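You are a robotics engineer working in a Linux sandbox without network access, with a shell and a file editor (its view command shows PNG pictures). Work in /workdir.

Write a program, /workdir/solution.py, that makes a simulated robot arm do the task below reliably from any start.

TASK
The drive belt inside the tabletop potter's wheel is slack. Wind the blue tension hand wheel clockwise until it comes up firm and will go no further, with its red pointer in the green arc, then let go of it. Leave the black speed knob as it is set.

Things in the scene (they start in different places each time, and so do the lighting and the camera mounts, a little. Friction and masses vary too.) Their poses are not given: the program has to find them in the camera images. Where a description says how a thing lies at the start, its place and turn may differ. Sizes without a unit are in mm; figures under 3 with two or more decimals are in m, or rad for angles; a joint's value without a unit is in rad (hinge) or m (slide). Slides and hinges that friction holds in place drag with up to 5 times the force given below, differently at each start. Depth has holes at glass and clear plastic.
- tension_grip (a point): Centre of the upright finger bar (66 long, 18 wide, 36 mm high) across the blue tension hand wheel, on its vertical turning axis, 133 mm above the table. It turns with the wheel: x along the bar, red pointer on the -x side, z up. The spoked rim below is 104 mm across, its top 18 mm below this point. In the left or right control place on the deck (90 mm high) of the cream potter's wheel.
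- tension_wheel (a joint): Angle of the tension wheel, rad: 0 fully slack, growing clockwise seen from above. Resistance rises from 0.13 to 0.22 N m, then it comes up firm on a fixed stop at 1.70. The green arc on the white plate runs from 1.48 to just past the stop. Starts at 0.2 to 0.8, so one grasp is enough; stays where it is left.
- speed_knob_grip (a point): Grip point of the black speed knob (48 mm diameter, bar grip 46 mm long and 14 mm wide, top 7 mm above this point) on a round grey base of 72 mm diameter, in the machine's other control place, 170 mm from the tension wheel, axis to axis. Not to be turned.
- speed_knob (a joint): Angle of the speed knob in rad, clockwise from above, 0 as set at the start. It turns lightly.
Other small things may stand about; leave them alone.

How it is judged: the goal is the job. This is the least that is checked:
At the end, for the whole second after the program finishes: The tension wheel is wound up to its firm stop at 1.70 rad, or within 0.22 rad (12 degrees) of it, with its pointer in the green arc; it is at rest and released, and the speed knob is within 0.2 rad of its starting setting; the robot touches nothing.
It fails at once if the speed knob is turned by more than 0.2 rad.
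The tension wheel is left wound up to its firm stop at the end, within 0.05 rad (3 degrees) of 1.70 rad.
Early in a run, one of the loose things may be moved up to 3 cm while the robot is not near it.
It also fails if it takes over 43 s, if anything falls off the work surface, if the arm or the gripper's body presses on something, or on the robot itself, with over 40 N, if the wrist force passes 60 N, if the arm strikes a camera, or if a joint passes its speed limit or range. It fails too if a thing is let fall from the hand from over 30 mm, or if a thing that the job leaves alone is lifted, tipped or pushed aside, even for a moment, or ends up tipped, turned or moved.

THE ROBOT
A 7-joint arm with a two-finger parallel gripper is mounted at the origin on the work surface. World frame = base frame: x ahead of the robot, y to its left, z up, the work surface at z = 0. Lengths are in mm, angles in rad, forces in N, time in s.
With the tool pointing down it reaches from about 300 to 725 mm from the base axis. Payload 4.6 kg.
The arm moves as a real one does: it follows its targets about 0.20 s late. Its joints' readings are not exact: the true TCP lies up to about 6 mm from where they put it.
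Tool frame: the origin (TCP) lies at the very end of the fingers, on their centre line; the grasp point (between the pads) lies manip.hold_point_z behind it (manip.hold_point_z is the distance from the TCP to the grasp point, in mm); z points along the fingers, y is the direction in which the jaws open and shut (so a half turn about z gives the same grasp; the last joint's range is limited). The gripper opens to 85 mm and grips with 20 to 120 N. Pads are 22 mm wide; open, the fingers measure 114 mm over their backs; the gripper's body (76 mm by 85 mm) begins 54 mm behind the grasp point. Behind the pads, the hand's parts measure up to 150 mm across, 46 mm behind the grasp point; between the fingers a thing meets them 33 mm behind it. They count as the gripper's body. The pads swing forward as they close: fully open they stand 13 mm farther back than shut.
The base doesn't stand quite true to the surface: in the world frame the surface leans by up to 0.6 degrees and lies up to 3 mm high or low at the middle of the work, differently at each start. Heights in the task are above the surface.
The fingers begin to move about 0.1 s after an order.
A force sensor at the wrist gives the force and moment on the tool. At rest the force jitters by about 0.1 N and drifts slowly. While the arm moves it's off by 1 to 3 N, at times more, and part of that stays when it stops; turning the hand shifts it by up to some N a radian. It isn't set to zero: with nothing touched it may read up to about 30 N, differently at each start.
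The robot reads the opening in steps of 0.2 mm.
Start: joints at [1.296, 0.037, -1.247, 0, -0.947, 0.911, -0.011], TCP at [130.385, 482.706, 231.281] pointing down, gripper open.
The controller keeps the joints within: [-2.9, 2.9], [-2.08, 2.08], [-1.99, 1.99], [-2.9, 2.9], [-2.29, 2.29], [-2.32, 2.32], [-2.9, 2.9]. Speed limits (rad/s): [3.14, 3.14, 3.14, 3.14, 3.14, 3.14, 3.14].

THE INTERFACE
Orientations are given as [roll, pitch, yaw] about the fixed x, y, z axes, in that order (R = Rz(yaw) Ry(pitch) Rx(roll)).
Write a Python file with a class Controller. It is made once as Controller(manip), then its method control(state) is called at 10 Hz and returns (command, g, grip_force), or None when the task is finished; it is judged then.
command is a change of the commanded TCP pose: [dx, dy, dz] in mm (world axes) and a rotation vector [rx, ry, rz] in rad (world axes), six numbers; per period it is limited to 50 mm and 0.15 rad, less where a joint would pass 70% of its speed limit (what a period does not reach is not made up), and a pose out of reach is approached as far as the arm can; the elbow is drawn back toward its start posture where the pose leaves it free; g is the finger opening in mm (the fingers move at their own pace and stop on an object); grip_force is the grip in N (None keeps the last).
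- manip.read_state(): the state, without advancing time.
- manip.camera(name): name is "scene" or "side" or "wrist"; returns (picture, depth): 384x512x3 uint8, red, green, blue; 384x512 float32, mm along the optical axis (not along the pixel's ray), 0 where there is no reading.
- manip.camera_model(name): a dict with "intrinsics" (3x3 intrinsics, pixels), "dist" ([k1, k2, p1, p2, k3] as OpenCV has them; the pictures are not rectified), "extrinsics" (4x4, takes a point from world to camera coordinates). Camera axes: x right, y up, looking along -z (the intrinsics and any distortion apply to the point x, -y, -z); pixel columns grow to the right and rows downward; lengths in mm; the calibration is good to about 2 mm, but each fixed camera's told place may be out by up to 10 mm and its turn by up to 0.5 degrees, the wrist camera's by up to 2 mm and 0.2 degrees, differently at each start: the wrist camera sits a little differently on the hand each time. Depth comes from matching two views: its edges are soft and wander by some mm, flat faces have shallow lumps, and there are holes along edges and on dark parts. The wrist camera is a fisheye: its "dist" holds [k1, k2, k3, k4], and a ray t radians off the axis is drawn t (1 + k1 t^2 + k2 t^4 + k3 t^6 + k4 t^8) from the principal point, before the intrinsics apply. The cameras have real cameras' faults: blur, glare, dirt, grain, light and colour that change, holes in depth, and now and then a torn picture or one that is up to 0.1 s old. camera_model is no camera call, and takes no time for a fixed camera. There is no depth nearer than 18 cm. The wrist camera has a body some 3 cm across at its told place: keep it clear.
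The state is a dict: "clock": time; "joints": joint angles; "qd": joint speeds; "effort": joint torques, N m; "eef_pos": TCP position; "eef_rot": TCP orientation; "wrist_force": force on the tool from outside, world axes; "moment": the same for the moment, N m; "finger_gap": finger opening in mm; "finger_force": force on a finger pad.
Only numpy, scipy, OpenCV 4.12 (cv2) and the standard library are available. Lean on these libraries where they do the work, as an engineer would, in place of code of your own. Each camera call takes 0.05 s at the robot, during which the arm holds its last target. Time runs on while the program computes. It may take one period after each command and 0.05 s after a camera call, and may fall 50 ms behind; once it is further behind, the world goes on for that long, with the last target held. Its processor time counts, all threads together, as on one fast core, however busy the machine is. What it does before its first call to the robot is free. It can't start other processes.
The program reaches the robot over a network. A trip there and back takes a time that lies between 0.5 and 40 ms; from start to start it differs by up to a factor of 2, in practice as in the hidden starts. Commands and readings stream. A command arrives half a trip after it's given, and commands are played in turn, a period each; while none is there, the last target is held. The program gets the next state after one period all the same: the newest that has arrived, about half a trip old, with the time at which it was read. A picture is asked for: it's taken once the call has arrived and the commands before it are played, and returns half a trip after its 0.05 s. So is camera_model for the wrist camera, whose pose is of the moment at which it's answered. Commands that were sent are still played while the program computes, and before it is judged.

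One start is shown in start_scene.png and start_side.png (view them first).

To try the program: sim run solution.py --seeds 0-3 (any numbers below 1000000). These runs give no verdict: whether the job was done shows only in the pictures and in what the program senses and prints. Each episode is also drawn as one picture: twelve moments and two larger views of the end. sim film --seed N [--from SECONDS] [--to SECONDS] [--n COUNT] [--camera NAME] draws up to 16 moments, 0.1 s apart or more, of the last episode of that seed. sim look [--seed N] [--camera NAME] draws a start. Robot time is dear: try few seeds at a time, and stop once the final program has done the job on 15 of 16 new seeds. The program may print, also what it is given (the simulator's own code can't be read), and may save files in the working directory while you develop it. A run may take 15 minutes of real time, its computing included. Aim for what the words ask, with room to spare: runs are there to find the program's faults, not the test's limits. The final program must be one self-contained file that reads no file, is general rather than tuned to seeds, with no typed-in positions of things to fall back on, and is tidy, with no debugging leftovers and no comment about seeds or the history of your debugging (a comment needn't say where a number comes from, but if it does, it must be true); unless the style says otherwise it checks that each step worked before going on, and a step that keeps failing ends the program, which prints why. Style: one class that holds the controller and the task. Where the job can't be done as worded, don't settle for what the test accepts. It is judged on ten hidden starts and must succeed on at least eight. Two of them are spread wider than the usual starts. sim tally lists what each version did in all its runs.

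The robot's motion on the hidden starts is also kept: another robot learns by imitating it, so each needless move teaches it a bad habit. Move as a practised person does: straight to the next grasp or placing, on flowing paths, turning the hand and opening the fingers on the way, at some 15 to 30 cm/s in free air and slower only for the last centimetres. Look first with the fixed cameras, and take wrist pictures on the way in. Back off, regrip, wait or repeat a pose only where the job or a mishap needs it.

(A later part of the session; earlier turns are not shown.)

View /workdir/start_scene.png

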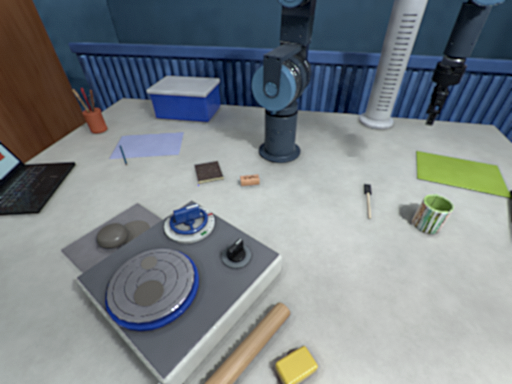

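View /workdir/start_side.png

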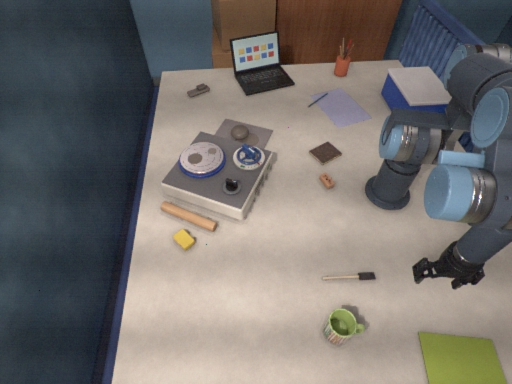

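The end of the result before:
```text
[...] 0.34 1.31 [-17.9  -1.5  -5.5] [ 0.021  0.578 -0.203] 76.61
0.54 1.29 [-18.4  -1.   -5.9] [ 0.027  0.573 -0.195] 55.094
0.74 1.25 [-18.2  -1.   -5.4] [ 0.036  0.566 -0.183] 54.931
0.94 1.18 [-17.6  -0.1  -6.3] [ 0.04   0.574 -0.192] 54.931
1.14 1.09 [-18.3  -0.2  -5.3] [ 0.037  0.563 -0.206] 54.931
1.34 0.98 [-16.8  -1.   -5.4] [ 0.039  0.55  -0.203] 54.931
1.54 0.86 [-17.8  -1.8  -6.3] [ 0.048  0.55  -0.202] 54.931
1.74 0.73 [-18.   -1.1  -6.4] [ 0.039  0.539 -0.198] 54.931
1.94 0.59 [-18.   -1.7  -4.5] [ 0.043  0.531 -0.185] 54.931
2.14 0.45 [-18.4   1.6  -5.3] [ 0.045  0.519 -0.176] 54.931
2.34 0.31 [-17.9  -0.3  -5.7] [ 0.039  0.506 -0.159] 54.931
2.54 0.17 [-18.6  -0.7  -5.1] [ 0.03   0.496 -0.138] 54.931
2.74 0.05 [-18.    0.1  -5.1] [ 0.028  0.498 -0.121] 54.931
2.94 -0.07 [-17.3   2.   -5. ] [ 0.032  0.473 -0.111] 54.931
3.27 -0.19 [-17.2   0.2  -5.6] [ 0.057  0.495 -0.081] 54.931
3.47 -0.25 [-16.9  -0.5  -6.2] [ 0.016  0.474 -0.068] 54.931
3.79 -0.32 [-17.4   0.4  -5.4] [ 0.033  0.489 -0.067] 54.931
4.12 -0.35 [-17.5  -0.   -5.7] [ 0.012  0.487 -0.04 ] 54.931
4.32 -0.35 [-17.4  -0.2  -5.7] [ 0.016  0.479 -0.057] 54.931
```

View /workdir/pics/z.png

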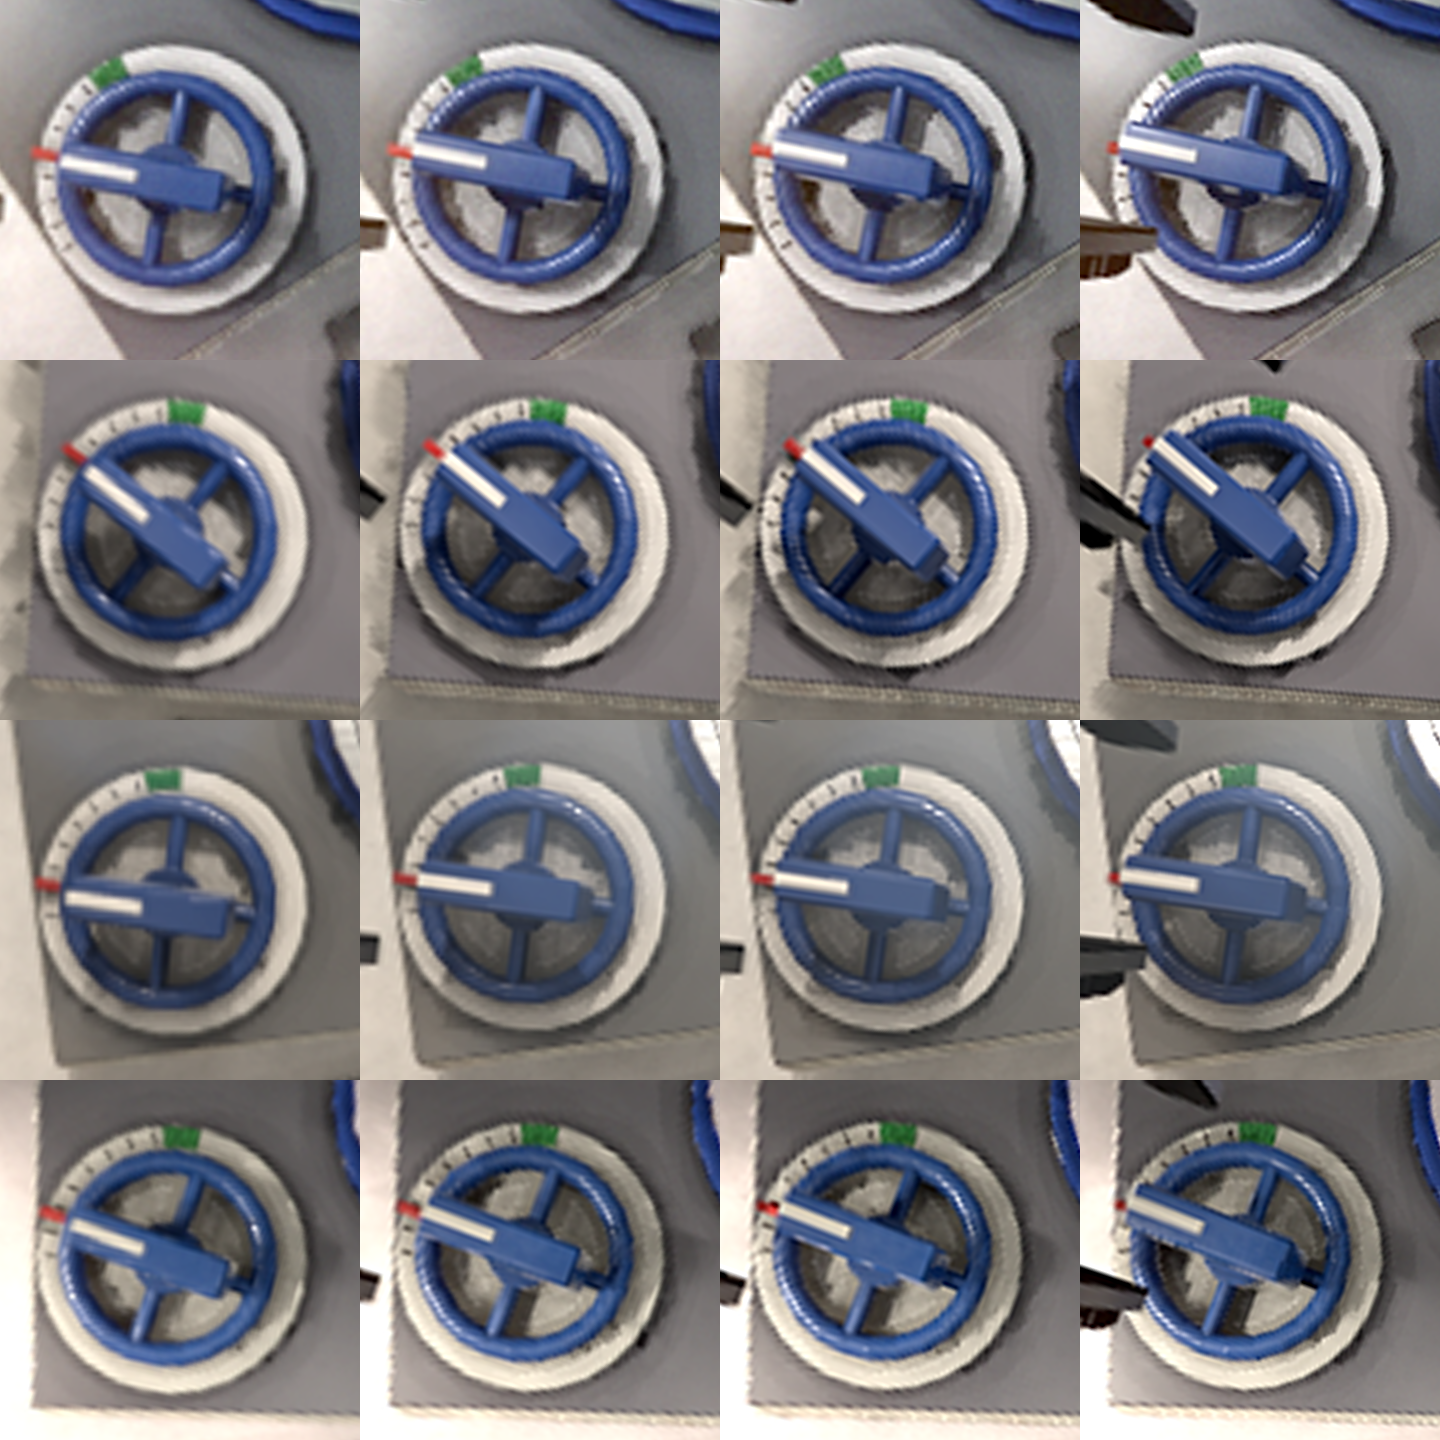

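```bash
cd /workdir; cat > solution.py <<'E'
"""Wind the tension hand wheel of a tabletop potter's wheel up to its firm stop.

A fixed camera finds the wheel's finger bar, and wrist pictures taken on the way in refine its
pose and find the green arc. The hand grips the bar from above and turns it, giving way to side
forces, until the wrist moment shows the stop. It then lets go, lifts and checks the pointer.
Lengths are in mm, angles in rad; a yaw is counterclockwise from above, so winding lowers it.
"""
import cv2
import numpy as np
from scipy import ndimage
from scipy.optimize import least_squares
from scipy.spatial.transform import Rotation

PERIOD = 0.1

# The machine. Heights are above the table.
DECK_HEIGHT = 90.0
BAR_TOP = 151.0
BAR_LENGTH, BAR_WIDTH = 66.0, 18.0
RIM_DROP, RIM_RADIUS = 36.0, 47.0      # below the bar's top; radius of the rim's centre line
PLATE_DROP, ARC_RADIUS = 52.0, 61.0    # below the bar's top; radius of the green arc
ARC_TO_STOP = 0.08                     # from the middle of the green arc on to the stop
LEAST_TURN, MOST_TURN = 0.9, 1.5       # from the wheel's start to its stop

# Free motion.
SPEED, ACCELERATION = 280.0, 500.0
TURN_RATE, TURN_ACCELERATION = 1.1, 2.5
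BASE_CLEARANCE = 350.0                 # the TCP keeps this far from the base axis
WRIST_RANGE = 2.6                      # of the last joint, with a margin
HOVER = 80.0                           # TCP above the bar's top when travelling
GRASP_DEPTH = 26.0                     # TCP below the bar's top when gripping
OPENING = 50.0

# Contact.
LIGHT_GRIP, FIRM_GRIP = 25.0, 110.0
FORCE_SLACK, GIVE, FORCE_LIMIT = 4.0, 0.015, 40.0    # N, mm per N and period, N
WIND_RATE, CREEP_RATE = 0.8, 0.15
STOP_RISE, MOMENT_LIMIT = 0.45, 2.0    # N m: over the running drag, and in all


class Controller:
    def __init__(self, manip):
        self.manip = manip
        self.state = manip.read_state()
        self.position = np.array(self.state["eef_pos"], float)    # commanded
        self.yaw = float(self.state["eef_rot"][2])                # commanded
        self.opening, self.grip = OPENING, LIGHT_GRIP
        self.force_zero = self.moment_zero = None
        self.bar = self.bar_yaw = None    # centre of the bar's top; the hand's yaw to grip it
        self.arc_yaw = None               # direction of the green arc from the wheel's axis
        self.wrist_rays = self.pixel_rays("wrist")
        self.steps = self.task()

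    def control(self, state):
        self.state = state
        return next(self.steps, None)

    # ------------------------------------------------------------------ the task

    def task(self):
        try:
            self.find_wheel()
            for _ in range(3):
                yield from self.approach()
                fault = (yield from self.grasp()) or (yield from self.wind())
                yield from self.release()
                fault = fault or self.check_pointer()
                if not fault:
                    print("Done: the wheel is on its stop with the pointer in the green arc.")
                    return
                print(f"Attempt failed: {fault}.")
            print("Giving up: three attempts failed.")
        except RuntimeError as error:
            print(f"Giving up: {error}.")

    def approach(self):
        """Flow over to the wheel and down around its bar, taking wrist pictures on the way."""
        velocity, sink, turn = np.zeros(2), 0.0, 0.0
        level_seen = close_seen = False
        misses = 0
        while True:
            offset = self.bar[:2] - self.position[:2]
            distance = np.linalg.norm(offset)
            above = self.state["eef_pos"][2] - self.bar[2]
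            aside = np.linalg.norm(self.bar[:2] - self.state["eef_pos"][:2])
            # Level flight gives the true height even from a late picture, descent the true place.
            if not level_seen and aside < 130:
                level_seen = self.look_at_wheel(height=True) or aside < 30
            elif not close_seen and aside < 4 and above < 65:
                close_seen = self.look_at_wheel(height=False)
                misses += not close_seen
                if misses > 5:
                    raise RuntimeError("the wrist camera does not see the hand wheel")

            offset = self.bar[:2] - self.position[:2]
            distance = np.linalg.norm(offset)
            wanted = self.heading(offset) * self.braking(distance, SPEED, ACCELERATION)
            change = wanted - velocity
            velocity += change * min(1.0, 1.5 * ACCELERATION * PERIOD / (np.linalg.norm(change) + 1e-9))

            to_turn = self.bar_yaw - self.yaw
            rate = min(TURN_RATE, 1.3 * abs(to_turn) * SPEED / (distance + 1e-9))
            wanted = np.sign(to_turn) * self.braking(abs(to_turn), rate, TURN_ACCELERATION)
            turn += np.clip(wanted - turn, *np.array([-1.5, 1.5]) * TURN_ACCELERATION * PERIOD)

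            floor = -GRASP_DEPTH if close_seen else 30.0
            if distance > 25 or abs(to_turn) > 0.3:
                floor = HOVER if not close_seen else 20.0
            to_sink = self.position[2] - self.bar[2] - floor
            wanted = np.sign(to_sink) * self.braking(abs(to_sink), 130.0, 250.0)
            sink += np.clip(wanted - sink, -60.0, 40.0)

            if close_seen and max(distance, abs(to_sink)) < 0.2 and abs(to_turn) < 0.005:
                return
            if above > 15:
                self.zero_sensor()
            elif self.force()[2] > 15:
                return
            yield self.move(np.r_[velocity, -sink] * PERIOD, turn * PERIOD)

    def grasp(self):
        """Close lightly, let the bar centre the hand, then tighten. Returns a fault or None."""
        if self.force()[2] > 15:
            return "the fingers landed on something"
        self.opening = 0.0
        last_gap = np.inf
        for step in range(20):
            gap = self.state["finger_gap"]
            if gap > BAR_WIDTH + 15:
                self.zero_sensor()
            if gap < BAR_WIDTH + 4 and last_gap - gap < 0.5:
                break
            last_gap = gap
            yield self.move(self.give())
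        if abs(gap - BAR_WIDTH) > 4:
            return f"the fingers closed to {gap:.0f} mm, not on the bar"
        self.grip = FIRM_GRIP

    def wind(self):
        """Turn clockwise, slowly at the end, until the moment rises. Returns a fault or None."""
        start, turn, drags = self.yaw, 0.0, []
        seen = self.arc_yaw is not None
        least = most = self.turn_left(start) if seen else None
        if not seen:
            least, most = LEAST_TURN, MOST_TURN
        while True:
            turned = start - self.hand_yaw()
            moment = self.state["moment"][2] - self.moment_zero
            drag = np.median(drags[-6:]) if len(drags) >= 3 else MOMENT_LIMIT
            if moment > min(drag + STOP_RISE, MOMENT_LIMIT):
                return None if turned > least - 0.15 else "the wheel stuck short of the green arc"
            if np.linalg.norm(self.force()) > FORCE_LIMIT:
                return "the side force grew too large"
            if start - self.yaw > most + 0.4:
                return "the wheel did not come up firm"
            if turned > 0.1 and turned < least - 0.06:
                drags.append(moment)
            fast = self.braking(max(least - 0.08 - (start - self.yaw), 0.0), WIND_RATE, 1.5)
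            turn = min(max(fast, CREEP_RATE), turn + 0.2)
            yield self.move(self.give(), -turn * PERIOD)

    def release(self):
        """Take the strain off the hand, open it and lift it clear."""
        self.opening = OPENING
        yield self.move(np.zeros(3), self.hand_yaw() - self.yaw)
        for _ in range(15):
            if self.state["finger_gap"] > BAR_WIDTH + 6:
                break
            yield self.move(np.zeros(3))
        else:
            raise RuntimeError("the fingers do not open")
        rise = 0.0
        while (left := self.bar[2] + 65.0 - self.position[2]) > 0.2:
            rise = min(self.braking(left, 200.0, ACCELERATION), rise + 60.0)
            yield self.move([0.0, 0.0, rise * PERIOD])
        for _ in range(10):
            if self.position[2] - self.state["eef_pos"][2] < 4:
                break
            yield self.move(np.zeros(3))

    def check_pointer(self):
        """See that the released wheel still points at its stop. Returns a fault or None."""
        if not any(self.look_at_wheel(height=False) for _ in range(3)):
            raise RuntimeError("the wrist camera does not see the hand wheel")
        if self.arc_yaw is None:
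            raise RuntimeError("the wheel came up firm, but the green arc was never seen")
        left = self.turn_left(self.bar_yaw)
        if left > 0.12:
            return f"the pointer is {left:.2f} rad short of the stop"

    # ------------------------------------------------------------------ motion and force

    def move(self, shift, turn=0.0):
        self.position += shift
        self.yaw += turn
        return np.r_[shift, 0.0, 0.0, turn], self.opening, self.grip

    @staticmethod
    def braking(distance, top, deceleration):
        """The highest speed from which stepwise braking ends within the distance."""
        step = deceleration * PERIOD
        return min(top, distance / PERIOD, np.sqrt(step ** 2 / 4 + 2 * deceleration * distance) - step / 2)

    def heading(self, offset):
        """Unit direction along the offset, or along the tangent that passes clear of the base."""
        here = self.position[:2]
        inward = np.arctan2(-here[1], -here[0])
        angle = self.wrap(np.arctan2(offset[1], offset[0]) - inward)
        radius = np.linalg.norm(here)
        tangent = np.arcsin(min(1.0, BASE_CLEARANCE / radius))
        if abs(angle) < tangent and np.linalg.norm(offset) > max(radius * np.cos(angle), 60.0):
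            angle = np.copysign(tangent, angle)
        return np.array([np.cos(inward + angle), np.sin(inward + angle)])

    @staticmethod
    def wrap(angle, period=2 * np.pi):
        return (angle + period / 2) % period - period / 2

    def hand_yaw(self):
        return self.yaw + self.wrap(self.state["eef_rot"][2] - self.yaw)

    def turn_left(self, bar_yaw):
        """The clockwise turn from this direction of the bar to the stop."""
        middle = MOST_TURN / 2
        return middle + self.wrap(bar_yaw - self.arc_yaw + ARC_TO_STOP - middle, np.pi)

    def zero_sensor(self):
        self.force_zero = np.array(self.state["wrist_force"])
        self.moment_zero = self.state["moment"][2]

    def force(self):
        return self.state["wrist_force"] - self.force_zero

    def give(self):
        """A small shift that yields to the force on the hand."""
        force = self.force()
        return GIVE * (force - np.clip(force, -FORCE_SLACK, FORCE_SLACK))

    # ------------------------------------------------------------------ vision

    def pixel_rays(self, name):
        """Each pixel's ray in camera axes, of unit depth."""
        model = self.manip.camera_model(name)
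        pixels = np.dstack(np.meshgrid(np.arange(512.0), np.arange(384.0))).reshape(-1, 1, 2)
        undistort = cv2.fisheye.undistortPoints if name == "wrist" else cv2.undistortPoints
        xy = undistort(pixels, model["intrinsics"], model["dist"]).reshape(384, 512, 2)
        return np.dstack([xy[..., 0], -xy[..., 1], -np.ones((384, 512))]).astype(np.float32)

    @staticmethod
    def to_world(rays, depth, model):
        pose = model["extrinsics"].astype(np.float32)
        return (rays * depth[..., None] - pose[:3, 3]) @ pose[:3, :3]

    @staticmethod
    def largest_patch(mask):
        labels, count = ndimage.label(mask)
        return labels == 1 + np.argmax(np.bincount(labels.ravel())[1:]) if count else mask

    @staticmethod
    def fit_bar(points):
        """Centre, direction, length and width of a strip of points in the plane."""
        mean = points.mean(axis=0)
        axes = np.linalg.svd(points - mean, full_matrices=False)[2]
        low, high = np.percentile((points - mean) @ axes.T, [2, 98], axis=0)
        return mean + (low + high) / 2 @ axes, np.arctan2(axes[0, 1], axes[0, 0]), *(high - low)

    @staticmethod
    def fit_plane(points):
        """Height of the dominant near-level plane among the points, as a function of points."""
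        design = np.c_[points[:, :2], np.ones(len(points))]
        plane = np.array([0.0, 0.0, np.median(points[:, 2])])
        for tolerance in (10.0, 6.0, 4.0):
            near = np.abs(design @ plane - points[:, 2]) < tolerance
            plane = np.linalg.lstsq(design[near], points[near, 2], rcond=None)[0]
        return lambda p: p[..., 2] - p[..., :2] @ plane[:2] - plane[2]

    def find_wheel(self):
        """Find the bar with a fixed camera: it is the tallest thing on the machine's deck."""
        for name in ("scene", "side") * 3:
            depth = self.manip.camera(name)[1]
            points = self.to_world(self.pixel_rays(name), depth, self.manip.camera_model(name))
            radius = np.hypot(points[..., 0], points[..., 1])
            valid = (depth > 0) & (points[..., 0] > 100) & (radius > 200) & (radius < 1000)
            table = points[valid & (np.abs(points[..., 2]) < 30)]
            if len(table) < 2000:
                continue
            height = self.fit_plane(table[::10])(points)
            deck = self.largest_patch(valid & (np.abs(height - DECK_HEIGHT) < 12))
            if deck.sum() < 500:
                continue
            outline = cv2.convexHull(points[deck][:, :2])
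            labels, count = ndimage.label(ndimage.binary_closing(valid & (np.abs(height - BAR_TOP) < 14)))
            sizes = np.bincount(labels.ravel())[1:]
            for label in 1 + np.argsort(-sizes)[:np.count_nonzero(sizes >= 20)]:
                strip = points[(labels == label) & valid & (np.abs(height - BAR_TOP) < 14)]
                if len(strip) < 15:
                    continue
                centre, yaw, length, width = self.fit_bar(strip[:, :2])
                on_deck = cv2.pointPolygonTest(outline, tuple(map(float, centre)), True) > 0
                if on_deck and abs(length - BAR_LENGTH) < 20 and width < 0.6 * length:
                    self.bar = np.r_[centre, BAR_TOP]
                    self.bar_yaw = self.choose_yaw(yaw)
                    return
        raise RuntimeError("the fixed cameras do not show the hand wheel")

    def choose_yaw(self, bar_yaw):
        """Of the two ways to grip the bar, the nearer that leaves the last joint room to wind."""
        joints = self.state["joints"]
        swing = np.arctan2(self.bar[1], self.bar[0]) - np.arctan2(self.position[1], self.position[0])
        carried = self.yaw + swing    # the hand's yaw at the wheel if the last joint stood still
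        options = carried + self.wrap(bar_yaw - carried, np.pi) + np.pi * np.array([-1, 0, 1])
        last_joint = joints[6] + carried - options
        fits = (last_joint > -WRIST_RANGE) & (last_joint + MOST_TURN < WRIST_RANGE)
        return min(options[fits], key=lambda yaw: abs(yaw - carried))

    def look_at_wheel(self, height):
        """Update the bar's pose and the green arc from a wrist picture; False if it is no use."""
        model = self.manip.camera_model("wrist")
        picture, depth = self.manip.camera("wrist")
        points = self.to_world(self.wrist_rays, depth, model)
        offset = points - self.bar.astype(np.float32)
        near = (depth > 0) & (np.hypot(offset[..., 0], offset[..., 1]) < 110)
        if not near.any():
            return False
        x, y, w, h = cv2.boundingRect(near.astype(np.uint8))
        points, near = points[y:y + h, x:x + w], near[y:y + h, x:x + w]
        z = points[..., 2]

        tall = self.largest_patch(near & (np.abs(z - self.bar[2]) < 17))
        if tall.sum() < 80:
            return False
        top = np.median(z[tall])
        centre, yaw, length, width = self.fit_bar(points[tall & (np.abs(z - top) < 4)][:, :2])
        if abs(length - BAR_LENGTH) > 12 or abs(width - BAR_WIDTH) > 8:
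            return False

        ring = points[near & (np.abs(z - top + RIM_DROP + 2) < 4)][:, :2]
        ring = ring[np.abs(np.linalg.norm(ring - centre, axis=1) - RIM_RADIUS) < 9]
        if len(ring) < 100:
            return False
        axis = least_squares(lambda c: np.linalg.norm(ring - c[:2], axis=1) - c[2],
                             np.r_[centre, RIM_RADIUS], loss="soft_l1", f_scale=2.0).x[:2]
        if np.linalg.norm(axis - centre) > 5:
            return False

        self.bar = np.r_[axis, top if height else self.bar[2]]
        self.bar_yaw = self.yaw + self.wrap(yaw - self.yaw, np.pi) if not height else self.bar_yaw + self.wrap(yaw - self.bar_yaw, np.pi)
        self.find_arc(picture, model, np.r_[axis, top - PLATE_DROP])
        return True

    def find_arc(self, picture, model, plate_centre):
        """Sample the white plate's edge in a wrist picture and note where it is green."""
        angles = np.linspace(0, 2 * np.pi, 360, endpoint=False)
        radii = ARC_RADIUS + np.arange(-2.0, 3.0)[:, None]
        ring = plate_centre + np.dstack([radii * np.cos(angles), radii * np.sin(angles), 0 * radii * angles])
        pose = model["extrinsics"]
        seen = (ring @ pose[:3, :3].T + pose[:3, 3]) * [1, -1, -1]
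        pixels = cv2.fisheye.distortPoints((seen[..., :2] / seen[..., 2:]).reshape(-1, 1, 2),
                                           model["intrinsics"], model["dist"])
        colour = cv2.remap(picture, pixels.reshape(len(radii), -1, 2).astype(np.float32), None,
                           cv2.INTER_LINEAR).mean(axis=0) + 5.0
        red, green, blue = (colour / np.median(colour, axis=0)).T
        greenness = ndimage.uniform_filter1d((green - np.maximum(red, blue)) / green, 3, mode="wrap")
        arc = greenness > max(0.06, 0.5 * greenness.max())
        if 0.2 < arc.sum() * angles[1] < 0.38:
            direction = np.exp(1j * angles[arc]).mean()
            if abs(direction) > 0.98:
                self.arc_yaw = np.angle(direction)
E
cat > off.py <<'E'
import pickle,glob,time,numpy as np,solution as S
class M:
    def read_state(s): return s.st
    def camera(s,n): return s.d[n][0]
    def camera_model(s,n): return s.d[n][1]
np.set_printoptions(precision=2,suppress=True)
for f in sorted(glob.glob('data/cap*')):
    m=M();m.d=pickle.load(open(f,'rb'));m.st=m.d['state']
    t=time.process_time();c=S.Controller(m);t1=time.process_time();c.find_wheel();a=(c.bar,round(c.bar_yaw,2));t2=time.process_time()
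    m.d['scene']=m.d['side']
    try: c.find_wheel();print(a,c.bar,round(c.bar_yaw,2),round(t1-t,3),round(t2-t1,3))
    except RuntimeError as e: print(a,e)
for f in sorted(glob.glob('data/probe*')):
    fx,log,pics,cc,yaw=pickle.load(open(f,'rb'))
    m=M();m.d=fx;m.st=log[0];fx['wrist']=(pics[0][2],pics[0][1])
    c=S.Controller(m);c.find_wheel();b=c.bar.copy();print(c.bar,c.bar_yaw)
    for t0,m0,p,m1,t1 in pics:
        fx['wrist']=(p,m0);c.bar=b.copy();c.arc_yaw=None;t=time.process_time();ok=c.look_at_wheel(True)
        print('  ',ok,c.bar,round(c.bar_yaw,3),c.arc_yaw and round(c.arc_yaw,3),c.arc_yaw and round(c.turn_left(c.bar_yaw),3),round(time.process_time()-t,3))
E
python3 off.py
```

```text
Traceback (most recent call last):
  File "/workdir/off.py", line 9, in <module>
    t=time.process_time();c=S.Controller(m);t1=time.process_time();c.find_wheel();a=(c.bar,round(c.bar_yaw,2));t2=time.process_time()
                                                                   ~~~~~~~~~~~~^^
  File "/workdir/solution.py", line 291, in find_wheel
    outline = cv2.convexHull(points[deck][:, :2])
cv2.error: OpenCV(4.12.0) /io/opencv/modules/imgproc/src/convhull.cpp:143: error: (-215:Assertion failed) total >= 0 && (depth == CV_32F || depth == CV_32S) in function 'convexHull'
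```

```bash
cd /workdir; sed -i 's/cv2.convexHull(points\[deck\]\[:, :2\])/cv2.convexHull(np.ascontiguousarray(points[deck][:, :2], np.float32))/' solution.py; python3 off.py; python3 -c "
import pickle;print(pickle.load(open('data/cap_0.pkl','rb'))['scene'][0][1].dtype)"
```

```text
(array([ 580.34, -120.68,  151.  ]), np.float64(-0.13)) [ 600.49 -114.53  151.  ] -0.21 0.043 0.087
(array([ 521.46, -115.97,  151.  ]), np.float64(-0.65)) [ 519.58 -117.01  151.  ] -0.75 0.034 0.07
(array([489.9 ,  49.69, 151.  ]), np.float64(-0.18)) [490.79  51.31 151.  ] -0.2 0.024 0.057
(array([ 483.75, -228.44,  151.  ]), np.float64(-0.82)) [ 484.91 -224.7   151.  ] -0.86 0.026 0.063
(array([598.86,  26.66, 151.  ]), np.float64(-0.35)) [602.33  24.99 151.  ] -0.49 0.032 0.057
(array([453.65, 200.31, 151.  ]), np.float64(-0.3)) [447.2  199.91 151.  ] -0.16 0.022 0.062
(array([468.39, -10.83, 151.  ]), np.float64(-0.21)) [462.93   2.47 151.  ] -0.29 0.022 0.061
(array([443.39,   4.25, 151.  ]), np.float64(2.01)) [455.35   7.68 151.  ] -1.04 0.023 0.051
[489.9   49.69 151.  ] -0.17872877418994904
   True [485.75  54.87 146.3 ] -0.208 2.129 0.884 0.027
   True [486.59  53.25 146.77] -0.191 2.129 0.901 0.021
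   True [487.19  51.97 146.54] -0.192 2.112 0.917 0.022
   True [487.44  51.54 146.41] -0.212 2.103 0.907 0.018
   True [487.9   51.68 148.09] -0.226 2.094 0.901 0.013
   True [488.16  51.86 146.68] -0.203 None None 0.013
[ 521.46 -115.97  151.  ] -0.6548786759376526
   True [ 519.02 -109.39  143.14] -0.698 1.457 1.066 0.013
   True [ 519.06 -111.29  143.43] -0.69 1.466 1.066 0.013
   True [ 519.76 -113.19  143.56] -0.691 1.466 1.065 0.013
   True [ 519.95 -113.81  143.54] -0.712 1.457 1.052 0.013
   True [ 520.12 -113.94  144.99] -0.686 1.466 1.07 0.012
   True [ 520.31 -113.93  143.67] -0.701 1.475 1.046 0.013
[ 580.34 -120.68  151.  ] -0.12787938117980957
   True [ 583.92 -126.41  145.76] -0.155 1.641 1.426 0.021
   True [ 581.95 -121.31  145.91] -0.142 1.667 1.413 0.022
   True [ 583.27 -123.2   146.  ] -0.144 1.676 1.402 0.022
   True [ 583.72 -124.24  145.75] -0.168 1.676 1.378 0.022
   True [ 584.01 -124.07  147.16] -0.148 1.676 1.398 0.022
   True [ 584.21 -123.98  145.76] -0.152 1.684 1.385 0.023
[598.86  26.66 151.  ] -0.34831133484840393
   True [597.83  33.28 147.33] -0.35 1.492 1.38 0.013
   True [598.65  30.2  147.29] -0.36 1.51 1.352 0.012
   True [600.5   27.74 147.35] -0.359 1.51 1.353 0.013
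   True [601.15  27.23 147.36] -0.367 1.51 1.345 0.013
   True [601.15  27.08 149.36] -0.377 1.518 1.327 0.018
   True [601.74  27.19 147.44] -0.388 1.527 1.307 0.022
float32
```

```bash
cd /workdir; python3 - <<'E'
s=open('solution.py').read()
s=s.replace("""        self.bar_yaw = self.yaw + self.wrap(yaw - self.yaw, np.pi) if not height else self.bar_yaw + self.wrap(yaw - self.bar_yaw, np.pi)
""","""        self.bar_yaw += self.wrap(yaw - self.bar_yaw, np.pi)
""")
s=s.replace("""        yield self.move(np.zeros(3), self.hand_yaw() - self.yaw)
""","""        self.bar_yaw = self.hand_yaw()
        yield self.move(np.zeros(3), self.bar_yaw - self.yaw)
""")
open('solution.py','w').write(s)
E
cat > mkdev.sh <<'E'
cp solution.py dev.py
cat >> dev.py <<'P'


import pickle, os
_Base = Controller
class Controller(_Base):
    def __init__(s, m):
        s.log=[]; s.looks=[]; s.pics=[]
        cam=m.camera
        class W:
            read_state=staticmethod(m.read_state); camera_model=staticmethod(m.camera_model)
            def camera(_,n):
                r=cam(n); s.pics.append((n,r)); return r
        super().__init__(W())
    def look_at_wheel(s,height):
        ok=super().look_at_wheel(height)
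        print('look',round(s.state['clock'],2),ok,np.round(s.state['eef_pos'],1),np.round(s.bar,1),round(s.bar_yaw,3),s.arc_yaw and round(s.turn_left(s.bar_yaw),3))
        return ok
    def control(s,st):
        r=super().control(st)
        g=s.steps.gi_yieldfrom
        s.log.append((st,g.gi_code.co_name if g else '',s.position.copy(),s.yaw,None if s.force_zero is None else s.force(),None if s.force_zero is None else st['moment'][2]-s.moment_zero, s.arc_yaw and s.turn_left(s.hand_yaw())))
        if r is None:
            w=[l for l in s.log if l[1]=='wind']
            if w: print('wind: maxF',round(max(np.linalg.norm(l[4]) for l in w),1),'drag',round(np.median([l[5] for l in w]),2),'end M',round(w[-1][5],2),'maxM',round(max(l[5] for l in s.log[5:]),2),'left',w[-1][6] and round(w[-1][6],3),'q7',np.round([w[0][0]['joints'][6],w[-1][0]['joints'][6]],2))
            pickle.dump((s.log,s.pics),open('data/run_%d_%d.pkl'%tuple(s.bar[:2]) if s.bar is not None else 'data/run_none.pkl','wb'))
        return r
P
E
cat > show.py <<'E'
import pickle,sys,numpy as np
np.set_printoptions(precision=1,suppress=True,floatmode='fixed')
log,_=pickle.load(open(sys.argv[1],'rb'))
for st,ph,p,y,F,M,left in log[int(sys.argv[2]) if len(sys.argv)>2 else 0:]:
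    print(f"{st['clock']:.2f} {ph[:5]:5}",p,st['eef_pos']-p,f"y {y:.3f} {st['eef_rot'][2]:.3f} gap {st['finger_gap']:.1f} ff {st['finger_force']:.0f}",F,f"M {M or 0:.2f} left {left or 0:.3f}")
E
sh mkdev.sh; sim run dev.py --seeds 1; python3 show.py $(ls -t data/run*|head -1)
```

```text
seed 1: ran (8.84 s)
  peaks (forces smoothed over 0.04 s; joint_speed as a share of its limit): {'wrist_N': 35.86, 'joint_speed': 0.25}
  printed:
    look 1.98 True [408.4 148.3 231.1] [485.5  56.6 146.3] -0.201 0.882
    look 2.76 True [484.2  58.6 201.4] [488.1  51.9 146.3] -0.206 0.912
    look 7.45 True [488.   51.5 207.8] [488.6  50.4 146.3] -1.117 0.001
    Done: the wheel is on its stop with the pointer in the green arc.
    wind: maxF 31.6 drag 0.32 end M 0.49 maxM 2.17 left -0.008 q7 [0.3  1.22]
seed 1 drawn, picture: /workdir/pics/film_13_1.png
1 run
0.01 appro [135.1 476.7 231.0] [-4.8  5.8  0.0] y 1.269 1.307 gap 85.4 ff 0 [0.0 0.0 0.0] M 0.00 left 0.000
0.17 appro [144.7 465.2 231.0] [-14.3  17.3   0.2] y 1.194 1.307 gap 85.4 ff 0 [0.0 0.0 0.0] M 0.00 left 0.000
0.28 appro [159.0 447.9 231.0] [-26.7  33.2   0.6] y 1.099 1.292 gap 75.5 ff 0 [0.0 0.0 0.0] M 0.00 left 0.000
0.38 appro [176.9 426.3 231.0] [-39.1  48.0   0.5] y 1.007 1.249 gap 61.5 ff 0 [0.0 0.0 0.0] M 0.00 left 0.000
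0.47 appro [194.7 404.7 231.0] [-47.2  58.0   0.5] y 0.916 1.181 gap 50.2 ff 0 [0.0 0.0 0.0] M 0.00 left 0.000
0.57 appro [212.6 383.2 231.0] [-51.0  63.2   0.7] y 0.826 1.099 gap 50.0 ff 0 [0.0 0.0 0.0] M 0.00 left 0.000
0.68 appro [230.4 361.6 231.0] [-52.5  65.4   0.8] y 0.739 1.010 gap 50.0 ff 0 [0.0 0.0 0.0] M 0.00 left 0.000
0.78 appro [248.3 340.0 231.0] [-52.9  66.2   0.8] y 0.653 0.921 gap 50.0 ff 0 [0.0 0.0 0.0] M 0.00 left 0.000
0.88 appro [266.2 318.5 231.0] [-53.1  66.6   0.8] y 0.569 0.832 gap 50.0 ff 0 [0.0 0.0 0.0] M 0.00 left 0.000
0.97 appro [284.0 296.9 231.0] [-53.1  66.7   0.8] y 0.487 0.745 gap 50.0 ff 0 [0.0 0.0 0.0] M 0.00 left 0.000
1.07 appro [301.9 275.3 231.0] [-53.1  66.8   0.7] y 0.407 0.659 gap 50.0 ff 0 [0.0 0.0 0.0] M 0.00 left 0.000
1.18 appro [319.7 253.8 231.0] [-53.2  66.8   0.7] y 0.330 0.575 gap 50.0 ff 0 [0.0 0.0 0.0] M 0.00 left 0.000
1.27 appro [337.6 232.2 231.0] [-53.2  66.9   0.6] y 0.255 0.493 gap 50.0 ff 0 [0.0 0.0 0.0] M 0.00 left 0.000
1.38 appro [355.4 210.6 231.0] [-53.3  67.0   0.6] y 0.182 0.413 gap 50.0 ff 0 [0.0 0.0 0.0] M 0.00 left 0.000
1.48 appro [373.3 189.1 231.0] [-53.3  67.0   0.6] y 0.113 0.336 gap 50.0 ff 0 [0.0 0.0 0.0] M 0.00 left 0.000
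1.57 appro [391.2 167.5 231.0] [-54.0  66.7   0.1] y 0.047 0.261 gap 50.0 ff 0 [0.0 0.0 0.0] M 0.00 left 0.000
1.68 appro [409.0 145.9 231.0] [-54.0  66.8   0.0] y -0.016 0.188 gap 50.0 ff 0 [0.0 0.0 0.0] M 0.00 left 0.000
1.77 appro [426.9 124.4 231.0] [-54.0  66.9   0.0] y -0.074 0.119 gap 50.0 ff 0 [0.0 0.0 0.0] M 0.00 left 0.000
1.88 appro [444.7 102.8 231.0] [-54.1  67.0   0.1] y -0.127 0.053 gap 50.0 ff 0 [0.0 0.0 0.0] M 0.00 left 0.000
1.98 appro [459.6  86.0 227.2] [-51.2  62.3   3.9] y -0.171 -0.010 gap 50.0 ff 0 [0.0 0.0 0.0] M 0.00 left 1.074
2.16 appro [471.1  72.9 226.3] [-35.0  41.6   4.7] y -0.199 -0.101 gap 50.0 ff 0 [0.0 0.0 0.0] M 0.00 left 0.983
2.26 appro [479.4  63.6 221.3] [-32.6  37.7   8.4] y -0.201 -0.134 gap 50.0 ff 0 [0.0 0.0 0.0] M 0.00 left 0.949
2.36 appro [484.3  58.0 212.4] [-25.8  29.9  15.6] y -0.201 -0.167 gap 50.0 ff 0 [0.0 0.0 0.0] M 0.00 left 0.917
2.46 appro [485.5  56.6 200.1] [-16.5  19.2  25.0] y -0.201 -0.187 gap 50.0 ff 0 [0.0 0.0 0.0] M 0.00 left 0.897
2.56 appro [485.5  56.6 190.4] [-9.0 10.0 29.2] y -0.201 -0.196 gap 50.0 ff 0 [0.0 0.0 0.0] M 0.00 left 0.888
2.66 appro [485.5  56.6 183.1] [-3.3  4.6 28.4] y -0.201 -0.200 gap 50.0 ff 0 [0.0 0.0 0.0] M 0.00 left 0.884
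2.76 appro [488.0  52.0 171.9] [-3.8  6.6 29.5] y -0.206 -0.201 gap 50.0 ff 0 [0.0 0.0 0.0] M 0.00 left 0.918
2.95 appro [488.1  51.9 158.9] [-2.9  5.2 28.1] y -0.206 -0.201 gap 50.0 ff 0 [0.0 0.0 0.0] M 0.00 left 0.917
3.05 appro [488.1  51.9 146.2] [-1.5  3.5 34.5] y -0.206 -0.203 gap 50.0 ff 0 [0.0 0.0 0.0] M 0.00 left 0.916
3.15 appro [488.1  51.9 136.0] [-0.4  1.7 34.8] y -0.206 -0.205 gap 50.0 ff 0 [0.0 0.0 0.0] M 0.00 left 0.914
3.25 appro [488.1  51.9 128.3] [-0.0  0.8 30.7] y -0.206 -0.206 gap 50.0 ff 0 [ 0.1  0.6 -1.5] M -0.01 left 0.913
3.35 appro [488.1  51.9 123.1] [ 0.0  0.4 24.5] y -0.206 -0.206 gap 50.0 ff 0 [-1.1 -0.7 -1.1] M -0.01 left 0.912
3.45 appro [488.1  51.9 120.4] [ 0.0  0.3 17.4] y -0.206 -0.206 gap 50.0 ff 0 [-0.5  0.3 -0.5] M -0.00 left 0.912
3.55 grasp [488.1  51.9 120.4] [0.1 0.3 9.9] y -0.206 -0.206 gap 50.0 ff 0 [0.0 0.0 0.0] M 0.00 left 0.912
3.65 grasp [488.1  51.9 120.4] [0.1 0.2 4.7] y -0.206 -0.206 gap 50.0 ff 0 [0.0 0.0 0.0] M 0.00 left 0.912
3.75 grasp [488.1  51.9 120.4] [0.0 0.2 2.1] y -0.206 -0.206 gap 39.3 ff 0 [0.0 0.0 0.0] M 0.00 left 0.912
3.85 grasp [488.1  51.9 120.4] [0.1 0.2 1.0] y -0.206 -0.206 gap 24.3 ff 0 [-0.5  0.2  0.1] M -0.01 left 0.912
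3.95 grasp [488.0  51.9 120.7] [ 0.0 -1.3  0.7] y -0.206 -0.207 gap 17.6 ff 28 [-9.9  1.4 24.5] M 0.09 left 0.912
4.05 wind  [487.9  51.8 121.0] [ 0.1 -1.1  0.4] y -0.226 -0.207 gap 17.6 ff 28 [-9.1 -8.6 25.3] M 0.09 left 0.911
4.15 wind  [487.8  51.7 121.3] [ 0.3 -1.0  0.3] y -0.266 -0.207 gap 16.3 ff 111 [-14.1  -8.7  26.9] M 0.09 left 0.912
4.25 wind  [487.7  51.7 121.6] [ 0.4 -0.9  0.0] y -0.326 -0.214 gap 16.3 ff 110 [-12.8  -9.0  21.9] M 0.18 left 0.904
4.35 wind  [487.6  51.6 121.8] [ 0.5 -0.9 -0.2] y -0.406 -0.237 gap 16.3 ff 109 [-10.7  -8.3  16.7] M 0.18 left 0.882
4.45 wind  [487.5  51.6 121.9] [ 0.5 -0.8 -0.2] y -0.486 -0.277 gap 16.3 ff 107 [-8.0 -7.3 11.3] M 0.19 left 0.842
4.55 wind  [487.5  51.5 122.0] [ 0.5 -0.8 -0.2] y -0.566 -0.336 gap 16.3 ff 107 [-4.1 -6.2  6.8] M 0.21 left 0.783
4.65 wind  [487.5  51.5 122.0] [ 0.5 -0.8 -0.2] y -0.646 -0.407 gap 16.3 ff 107 [-2.0 -6.2  3.4] M 0.23 left 0.712
4.75 wind  [487.5  51.5 122.0] [ 0.4 -0.8 -0.2] y -0.726 -0.483 gap 16.3 ff 107 [-1.1 -4.9  1.7] M 0.25 left 0.635
4.85 wind  [487.5  51.5 122.0] [ 0.4 -0.8 -0.2] y -0.806 -0.562 gap 16.3 ff 107 [-0.5 -4.6  1.0] M 0.26 left 0.557
4.95 wind  [487.5  51.5 122.0] [ 0.4 -0.8 -0.2] y -0.883 -0.641 gap 16.3 ff 107 [-1.2 -5.2  0.6] M 0.28 left 0.477
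5.05 wind  [487.5  51.4 122.0] [ 0.4 -0.9 -0.2] y -0.944 -0.721 gap 16.3 ff 107 [-1.4 -4.6  0.9] M 0.29 left 0.398
5.15 wind  [487.5  51.4 122.0] [ 0.4 -0.9 -0.2] y -0.990 -0.799 gap 16.3 ff 107 [-0.7 -4.7  1.5] M 0.32 left 0.319
5.25 wind  [487.5  51.4 122.0] [ 0.4 -0.9 -0.2] y -1.021 -0.870 gap 16.3 ff 107 [-1.0 -4.0  0.5] M 0.34 left 0.248
5.35 wind  [487.5  51.4 122.0] [ 0.4 -0.9 -0.2] y -1.038 -0.930 gap 16.3 ff 107 [-1.0 -4.8  1.6] M 0.34 left 0.189
5.45 wind  [487.5  51.4 122.0] [ 0.4 -0.9 -0.2] y -1.053 -0.976 gap 16.3 ff 107 [-1.1 -4.3  1.7] M 0.37 left 0.142
5.55 wind  [487.5  51.4 122.0] [ 0.4 -0.9 -0.2] y -1.068 -1.008 gap 16.3 ff 107 [-0.6 -4.2  1.9] M 0.37 left 0.110
5.65 wind  [487.5  51.4 122.0] [ 0.3 -0.9 -0.2] y -1.083 -1.032 gap 16.3 ff 107 [ 0.3 -4.1 -1.7] M 0.38 left 0.087
5.75 wind  [487.5  51.4 122.0] [ 0.3 -0.9 -0.2] y -1.098 -1.050 gap 16.3 ff 107 [ 0.4 -3.7 -1.3] M 0.39 left 0.069
5.85 wind  [487.5  51.4 122.0] [ 0.4 -0.9 -0.2] y -1.113 -1.066 gap 16.3 ff 107 [ 0.3 -4.3 -1.3] M 0.39 left 0.053
5.95 wind  [487.5  51.4 122.0] [ 0.3 -0.9 -0.2] y -1.128 -1.081 gap 16.3 ff 107 [-0.0 -4.2 -1.5] M 0.40 left 0.037
6.05 wind  [487.5  51.4 122.0] [ 0.4 -0.9 -0.2] y -1.143 -1.096 gap 16.3 ff 107 [ 0.5 -4.5 -1.0] M 0.39 left 0.022
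6.15 wind  [487.5  51.4 122.0] [ 0.3 -0.9 -0.2] y -1.158 -1.111 gap 16.3 ff 107 [ 0.4 -4.4 -1.2] M 0.39 left 0.007
6.25 wind  [487.5  51.4 122.0] [ 0.3 -0.9 -0.2] y -1.173 -1.126 gap 16.3 ff 108 [ 0.4 -4.4 -0.8] M 0.49 left -0.008
6.35 relea [487.5  51.4 122.0] [ 0.4 -0.9 -0.2] y -1.139 -1.139 gap 16.3 ff 108 [ 0.1 -5.3 -1.6] M 1.45 left -0.020
6.45 relea [487.5  51.4 122.0] [ 0.4 -0.9 -0.2] y -1.139 -1.151 gap 16.3 ff 111 [ 0.1 -5.2 -1.1] M 2.17 left -0.032
6.55 relea [487.5  51.4 128.0] [ 0.3 -0.4 -6.3] y -1.139 -1.155 gap 27.1 ff 0 [-0.7  1.1  0.6] M 0.18 left -0.037
6.65 relea [487.5  51.4 140.0] [  0.1   0.1 -18.1] y -1.139 -1.146 gap 42.1 ff 0 [-0.7  0.9  0.4] M 0.18 left -0.028
6.75 relea [487.5  51.4 158.0] [  0.2   0.1 -34.0] y -1.139 -1.142 gap 50.0 ff 0 [-0.5  1.0  0.0] M 0.19 left -0.024
6.85 relea [487.5  51.4 178.0] [  0.2   0.1 -47.0] y -1.139 -1.140 gap 50.0 ff 0 [-0.9  1.3 -0.8] M 0.19 left -0.022
6.95 relea [487.5  51.4 193.9] [  0.3   0.1 -50.6] y -1.139 -1.140 gap 50.0 ff 0 [-2.0  1.2  0.0] M 0.19 left -0.021
7.05 relea [487.5  51.4 204.8] [  0.6   0.1 -45.0] y -1.139 -1.139 gap 50.0 ff 0 [-0.2  1.0 -0.3] M 0.18 left -0.021
7.15 relea [487.5  51.4 210.7] [  0.8   0.1 -33.8] y -1.139 -1.139 gap 50.0 ff 0 [-1.1  2.3  0.7] M 0.18 left -0.021
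7.25 relea [487.5  51.4 211.3] [  0.8   0.1 -19.8] y -1.139 -1.139 gap 50.0 ff 0 [-0.9  0.7  0.5] M 0.18 left -0.021
7.35 relea [487.5  51.4 211.3] [ 0.6  0.1 -9.3] y -1.139 -1.139 gap 50.0 ff 0 [-1.7  0.4  0.9] M 0.19 left -0.021
7.45       [487.5  51.4 211.3] [ 0.5  0.1 -3.5] y -1.139 -1.139 gap 50.0 ff 0 [-0.6  1.0  1.0] M 0.17 left -0.021
```

View /workdir/pics/film_13_1.png

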